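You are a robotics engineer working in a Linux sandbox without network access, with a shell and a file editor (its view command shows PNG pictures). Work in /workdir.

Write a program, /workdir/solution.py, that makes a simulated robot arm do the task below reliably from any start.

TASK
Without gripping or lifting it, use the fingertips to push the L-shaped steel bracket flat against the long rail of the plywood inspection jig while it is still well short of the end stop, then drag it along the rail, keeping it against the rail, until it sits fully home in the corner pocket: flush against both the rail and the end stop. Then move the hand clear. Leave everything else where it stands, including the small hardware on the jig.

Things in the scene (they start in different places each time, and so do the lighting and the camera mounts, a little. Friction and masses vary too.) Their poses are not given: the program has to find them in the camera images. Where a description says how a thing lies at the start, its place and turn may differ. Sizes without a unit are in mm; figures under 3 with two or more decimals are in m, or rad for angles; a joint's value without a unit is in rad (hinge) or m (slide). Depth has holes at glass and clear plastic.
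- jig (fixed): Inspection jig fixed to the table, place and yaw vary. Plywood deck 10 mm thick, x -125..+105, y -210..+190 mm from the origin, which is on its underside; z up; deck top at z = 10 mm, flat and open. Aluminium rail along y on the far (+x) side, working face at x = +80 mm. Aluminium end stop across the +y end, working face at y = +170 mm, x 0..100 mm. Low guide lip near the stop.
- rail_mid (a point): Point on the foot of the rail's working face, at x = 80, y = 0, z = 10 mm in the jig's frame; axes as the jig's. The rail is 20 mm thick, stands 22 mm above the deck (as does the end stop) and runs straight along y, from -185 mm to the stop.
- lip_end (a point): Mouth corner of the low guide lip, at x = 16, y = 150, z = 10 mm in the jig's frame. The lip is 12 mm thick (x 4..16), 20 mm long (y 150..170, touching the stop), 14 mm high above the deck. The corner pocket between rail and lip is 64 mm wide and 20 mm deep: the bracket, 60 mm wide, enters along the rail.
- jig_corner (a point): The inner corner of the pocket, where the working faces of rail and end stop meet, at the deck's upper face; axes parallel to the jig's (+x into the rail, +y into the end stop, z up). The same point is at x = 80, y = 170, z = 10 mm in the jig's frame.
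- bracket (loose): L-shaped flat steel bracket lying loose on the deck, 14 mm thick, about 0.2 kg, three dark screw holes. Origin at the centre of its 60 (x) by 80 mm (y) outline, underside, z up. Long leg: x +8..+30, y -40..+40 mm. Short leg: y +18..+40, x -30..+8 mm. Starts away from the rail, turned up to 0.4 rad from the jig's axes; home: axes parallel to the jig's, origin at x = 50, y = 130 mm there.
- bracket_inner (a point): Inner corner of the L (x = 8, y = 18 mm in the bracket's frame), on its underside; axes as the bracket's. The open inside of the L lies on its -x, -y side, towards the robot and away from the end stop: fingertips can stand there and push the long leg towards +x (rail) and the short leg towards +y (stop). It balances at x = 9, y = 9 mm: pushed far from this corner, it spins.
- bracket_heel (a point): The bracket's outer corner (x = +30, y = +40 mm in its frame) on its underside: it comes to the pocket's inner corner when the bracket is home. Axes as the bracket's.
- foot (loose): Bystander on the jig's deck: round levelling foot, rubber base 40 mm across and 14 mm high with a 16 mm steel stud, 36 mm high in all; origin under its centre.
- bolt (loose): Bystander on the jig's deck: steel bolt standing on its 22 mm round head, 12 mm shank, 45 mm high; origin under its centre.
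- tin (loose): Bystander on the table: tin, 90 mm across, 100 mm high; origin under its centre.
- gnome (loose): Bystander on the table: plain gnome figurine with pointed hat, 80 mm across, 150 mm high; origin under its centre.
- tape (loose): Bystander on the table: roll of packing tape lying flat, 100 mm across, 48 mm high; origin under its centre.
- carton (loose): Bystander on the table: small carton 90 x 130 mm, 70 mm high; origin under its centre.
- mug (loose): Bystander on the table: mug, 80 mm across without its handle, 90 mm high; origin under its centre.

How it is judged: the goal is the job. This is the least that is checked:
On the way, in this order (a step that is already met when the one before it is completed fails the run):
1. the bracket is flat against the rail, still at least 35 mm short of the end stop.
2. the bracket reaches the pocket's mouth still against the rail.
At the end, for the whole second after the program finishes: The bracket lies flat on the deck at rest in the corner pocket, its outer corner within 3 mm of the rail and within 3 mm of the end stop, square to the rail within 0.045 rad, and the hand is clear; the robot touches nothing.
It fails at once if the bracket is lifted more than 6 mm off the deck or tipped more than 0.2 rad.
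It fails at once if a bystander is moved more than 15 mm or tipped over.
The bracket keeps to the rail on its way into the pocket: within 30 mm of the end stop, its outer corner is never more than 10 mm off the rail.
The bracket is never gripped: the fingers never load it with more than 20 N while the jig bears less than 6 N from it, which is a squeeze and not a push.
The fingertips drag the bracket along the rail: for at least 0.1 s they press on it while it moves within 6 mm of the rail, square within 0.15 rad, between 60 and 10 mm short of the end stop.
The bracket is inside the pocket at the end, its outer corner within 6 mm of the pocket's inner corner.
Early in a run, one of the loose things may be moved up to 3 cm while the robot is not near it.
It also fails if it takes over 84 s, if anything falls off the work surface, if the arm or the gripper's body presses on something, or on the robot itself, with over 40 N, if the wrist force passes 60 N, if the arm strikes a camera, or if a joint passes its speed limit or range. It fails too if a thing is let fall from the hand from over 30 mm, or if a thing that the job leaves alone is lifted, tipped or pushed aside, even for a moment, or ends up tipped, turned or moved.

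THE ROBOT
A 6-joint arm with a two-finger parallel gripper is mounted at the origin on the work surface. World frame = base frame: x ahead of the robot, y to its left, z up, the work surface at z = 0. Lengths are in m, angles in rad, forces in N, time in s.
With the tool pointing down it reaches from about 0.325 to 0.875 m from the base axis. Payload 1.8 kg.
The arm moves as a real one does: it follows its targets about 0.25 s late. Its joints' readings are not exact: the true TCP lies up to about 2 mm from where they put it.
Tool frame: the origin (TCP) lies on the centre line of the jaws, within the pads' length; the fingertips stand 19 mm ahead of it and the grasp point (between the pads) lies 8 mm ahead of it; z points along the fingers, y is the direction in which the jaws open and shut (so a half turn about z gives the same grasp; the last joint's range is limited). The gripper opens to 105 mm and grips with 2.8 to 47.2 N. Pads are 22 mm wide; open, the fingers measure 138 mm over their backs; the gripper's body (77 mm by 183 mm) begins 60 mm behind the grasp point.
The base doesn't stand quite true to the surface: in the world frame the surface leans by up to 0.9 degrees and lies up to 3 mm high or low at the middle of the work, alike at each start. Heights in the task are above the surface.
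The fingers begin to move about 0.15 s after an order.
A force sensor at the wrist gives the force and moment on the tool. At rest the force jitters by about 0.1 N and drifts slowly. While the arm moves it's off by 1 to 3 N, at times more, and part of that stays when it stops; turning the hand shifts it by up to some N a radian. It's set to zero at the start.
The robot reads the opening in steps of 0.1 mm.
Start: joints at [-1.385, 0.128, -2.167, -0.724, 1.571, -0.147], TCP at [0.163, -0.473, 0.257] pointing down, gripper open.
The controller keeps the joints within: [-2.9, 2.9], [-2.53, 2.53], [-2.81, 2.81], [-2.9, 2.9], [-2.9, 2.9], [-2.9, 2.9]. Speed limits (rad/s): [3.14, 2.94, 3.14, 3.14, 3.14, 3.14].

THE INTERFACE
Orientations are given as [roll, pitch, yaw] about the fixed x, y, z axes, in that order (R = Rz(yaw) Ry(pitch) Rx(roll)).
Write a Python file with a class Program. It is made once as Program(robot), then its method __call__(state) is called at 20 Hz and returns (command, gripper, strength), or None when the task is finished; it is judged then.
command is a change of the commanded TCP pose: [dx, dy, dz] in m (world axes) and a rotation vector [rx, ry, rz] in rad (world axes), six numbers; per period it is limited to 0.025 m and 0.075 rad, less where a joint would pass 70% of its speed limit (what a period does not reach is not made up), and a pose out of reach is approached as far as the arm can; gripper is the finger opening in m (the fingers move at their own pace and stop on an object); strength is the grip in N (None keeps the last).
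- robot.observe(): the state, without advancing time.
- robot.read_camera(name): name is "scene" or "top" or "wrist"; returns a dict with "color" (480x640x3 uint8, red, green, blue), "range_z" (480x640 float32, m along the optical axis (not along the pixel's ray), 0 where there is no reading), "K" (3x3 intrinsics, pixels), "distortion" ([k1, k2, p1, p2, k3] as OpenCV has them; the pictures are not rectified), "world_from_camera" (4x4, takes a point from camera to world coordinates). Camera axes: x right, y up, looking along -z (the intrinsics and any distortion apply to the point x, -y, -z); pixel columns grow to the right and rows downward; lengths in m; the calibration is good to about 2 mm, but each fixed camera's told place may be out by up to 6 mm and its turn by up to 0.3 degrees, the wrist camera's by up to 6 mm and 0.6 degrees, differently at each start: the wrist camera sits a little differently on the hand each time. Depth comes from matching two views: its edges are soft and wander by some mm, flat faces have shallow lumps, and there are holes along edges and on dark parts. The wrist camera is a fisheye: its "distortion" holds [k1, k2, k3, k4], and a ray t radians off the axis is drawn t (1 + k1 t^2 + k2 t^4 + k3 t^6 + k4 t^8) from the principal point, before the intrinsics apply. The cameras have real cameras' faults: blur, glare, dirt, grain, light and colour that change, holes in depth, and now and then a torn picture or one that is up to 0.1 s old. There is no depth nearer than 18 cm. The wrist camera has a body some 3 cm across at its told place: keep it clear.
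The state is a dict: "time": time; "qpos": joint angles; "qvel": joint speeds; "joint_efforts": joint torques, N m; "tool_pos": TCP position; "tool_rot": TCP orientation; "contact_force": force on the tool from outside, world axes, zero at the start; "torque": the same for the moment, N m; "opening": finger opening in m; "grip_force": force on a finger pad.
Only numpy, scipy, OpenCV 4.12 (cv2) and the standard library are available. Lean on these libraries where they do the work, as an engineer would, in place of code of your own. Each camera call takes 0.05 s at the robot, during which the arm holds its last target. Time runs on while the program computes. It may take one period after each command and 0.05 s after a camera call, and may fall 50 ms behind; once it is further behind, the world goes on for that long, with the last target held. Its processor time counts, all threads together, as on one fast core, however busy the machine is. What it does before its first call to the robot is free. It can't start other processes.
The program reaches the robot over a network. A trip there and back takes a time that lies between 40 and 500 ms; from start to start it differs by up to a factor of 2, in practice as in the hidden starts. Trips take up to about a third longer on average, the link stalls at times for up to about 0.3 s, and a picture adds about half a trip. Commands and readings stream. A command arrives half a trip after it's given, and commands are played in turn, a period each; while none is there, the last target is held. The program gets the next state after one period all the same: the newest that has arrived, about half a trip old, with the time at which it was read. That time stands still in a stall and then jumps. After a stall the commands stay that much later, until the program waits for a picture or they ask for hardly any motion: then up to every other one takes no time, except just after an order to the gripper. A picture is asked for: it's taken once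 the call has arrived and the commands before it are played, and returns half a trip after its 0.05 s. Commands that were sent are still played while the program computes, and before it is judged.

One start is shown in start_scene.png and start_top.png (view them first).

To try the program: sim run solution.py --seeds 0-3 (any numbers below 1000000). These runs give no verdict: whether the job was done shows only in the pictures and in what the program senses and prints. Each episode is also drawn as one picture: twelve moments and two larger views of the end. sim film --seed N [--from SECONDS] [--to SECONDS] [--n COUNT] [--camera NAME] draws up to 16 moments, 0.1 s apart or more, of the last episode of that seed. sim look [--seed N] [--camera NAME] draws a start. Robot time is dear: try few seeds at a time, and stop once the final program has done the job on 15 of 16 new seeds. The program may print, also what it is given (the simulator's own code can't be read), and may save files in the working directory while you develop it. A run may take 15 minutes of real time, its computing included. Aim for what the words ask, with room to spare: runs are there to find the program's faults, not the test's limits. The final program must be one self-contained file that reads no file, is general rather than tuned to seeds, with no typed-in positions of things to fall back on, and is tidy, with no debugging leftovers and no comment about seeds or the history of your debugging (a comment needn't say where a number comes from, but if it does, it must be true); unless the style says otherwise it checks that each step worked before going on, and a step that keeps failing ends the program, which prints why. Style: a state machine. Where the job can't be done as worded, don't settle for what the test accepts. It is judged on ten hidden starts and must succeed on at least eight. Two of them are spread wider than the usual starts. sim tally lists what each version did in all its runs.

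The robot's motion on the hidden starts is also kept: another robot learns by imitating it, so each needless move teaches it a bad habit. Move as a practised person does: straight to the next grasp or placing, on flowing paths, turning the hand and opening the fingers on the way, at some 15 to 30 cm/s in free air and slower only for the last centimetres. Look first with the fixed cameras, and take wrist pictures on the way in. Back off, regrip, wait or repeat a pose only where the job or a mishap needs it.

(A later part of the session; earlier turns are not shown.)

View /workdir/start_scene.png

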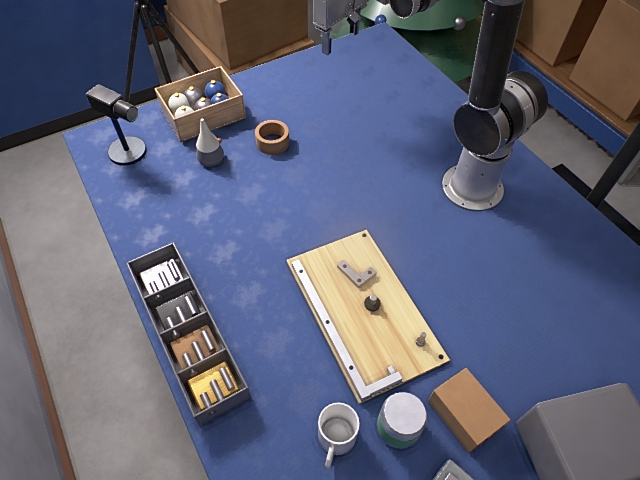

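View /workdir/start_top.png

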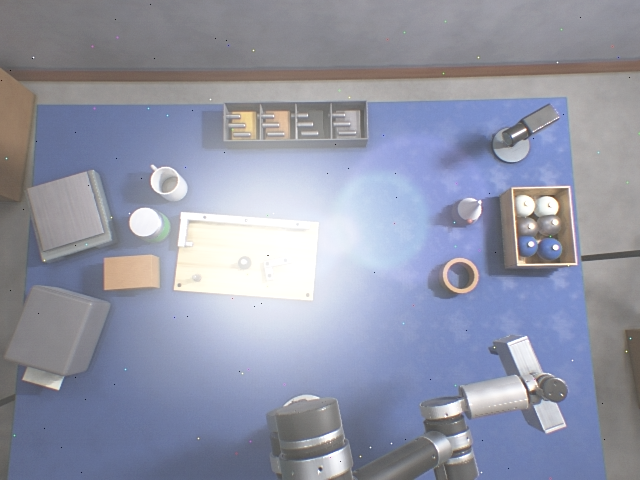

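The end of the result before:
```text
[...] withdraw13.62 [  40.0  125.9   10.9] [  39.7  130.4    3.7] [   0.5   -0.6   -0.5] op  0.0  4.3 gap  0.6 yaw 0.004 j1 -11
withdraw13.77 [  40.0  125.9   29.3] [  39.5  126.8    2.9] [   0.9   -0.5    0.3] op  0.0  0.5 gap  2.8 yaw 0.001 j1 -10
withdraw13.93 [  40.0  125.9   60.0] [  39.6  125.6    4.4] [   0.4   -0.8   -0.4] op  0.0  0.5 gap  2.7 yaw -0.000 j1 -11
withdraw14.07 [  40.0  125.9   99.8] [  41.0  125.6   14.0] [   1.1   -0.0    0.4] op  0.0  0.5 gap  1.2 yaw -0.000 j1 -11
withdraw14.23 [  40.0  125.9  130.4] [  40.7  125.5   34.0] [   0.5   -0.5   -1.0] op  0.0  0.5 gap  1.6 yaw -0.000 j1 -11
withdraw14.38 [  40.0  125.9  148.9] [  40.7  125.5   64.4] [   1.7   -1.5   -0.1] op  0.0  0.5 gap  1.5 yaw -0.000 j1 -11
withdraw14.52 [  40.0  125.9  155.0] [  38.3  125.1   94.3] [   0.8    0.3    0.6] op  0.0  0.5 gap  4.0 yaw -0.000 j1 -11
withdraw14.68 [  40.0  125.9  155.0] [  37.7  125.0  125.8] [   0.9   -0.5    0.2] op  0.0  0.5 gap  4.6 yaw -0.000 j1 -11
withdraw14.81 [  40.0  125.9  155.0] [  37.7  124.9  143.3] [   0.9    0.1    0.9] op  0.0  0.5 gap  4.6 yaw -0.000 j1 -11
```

View /workdir/pics/film_10_0.png

```bash
cd /workdir; sim film --seed 8 --from 17.5 --to 23.5 --n 12 --camera wrist; cp pics/part_8*.png pics/w.png
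```

View /workdir/pics/w.png

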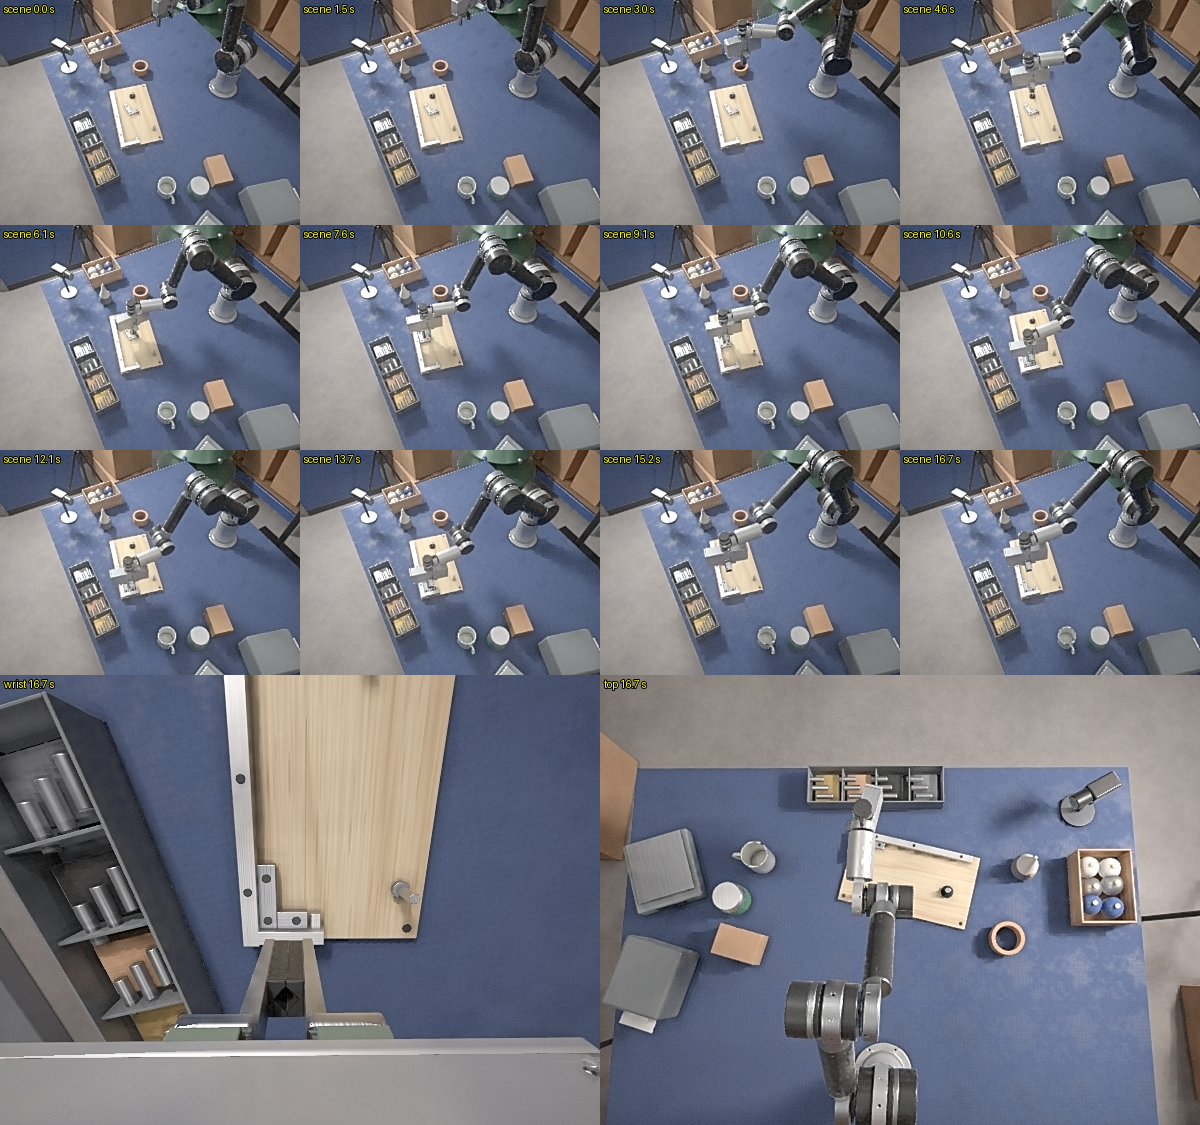

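```text
picture: /workdir/pics/part_1_8.png
cp: cannot stat 'pics/part_8*.png': No such file or directory
```

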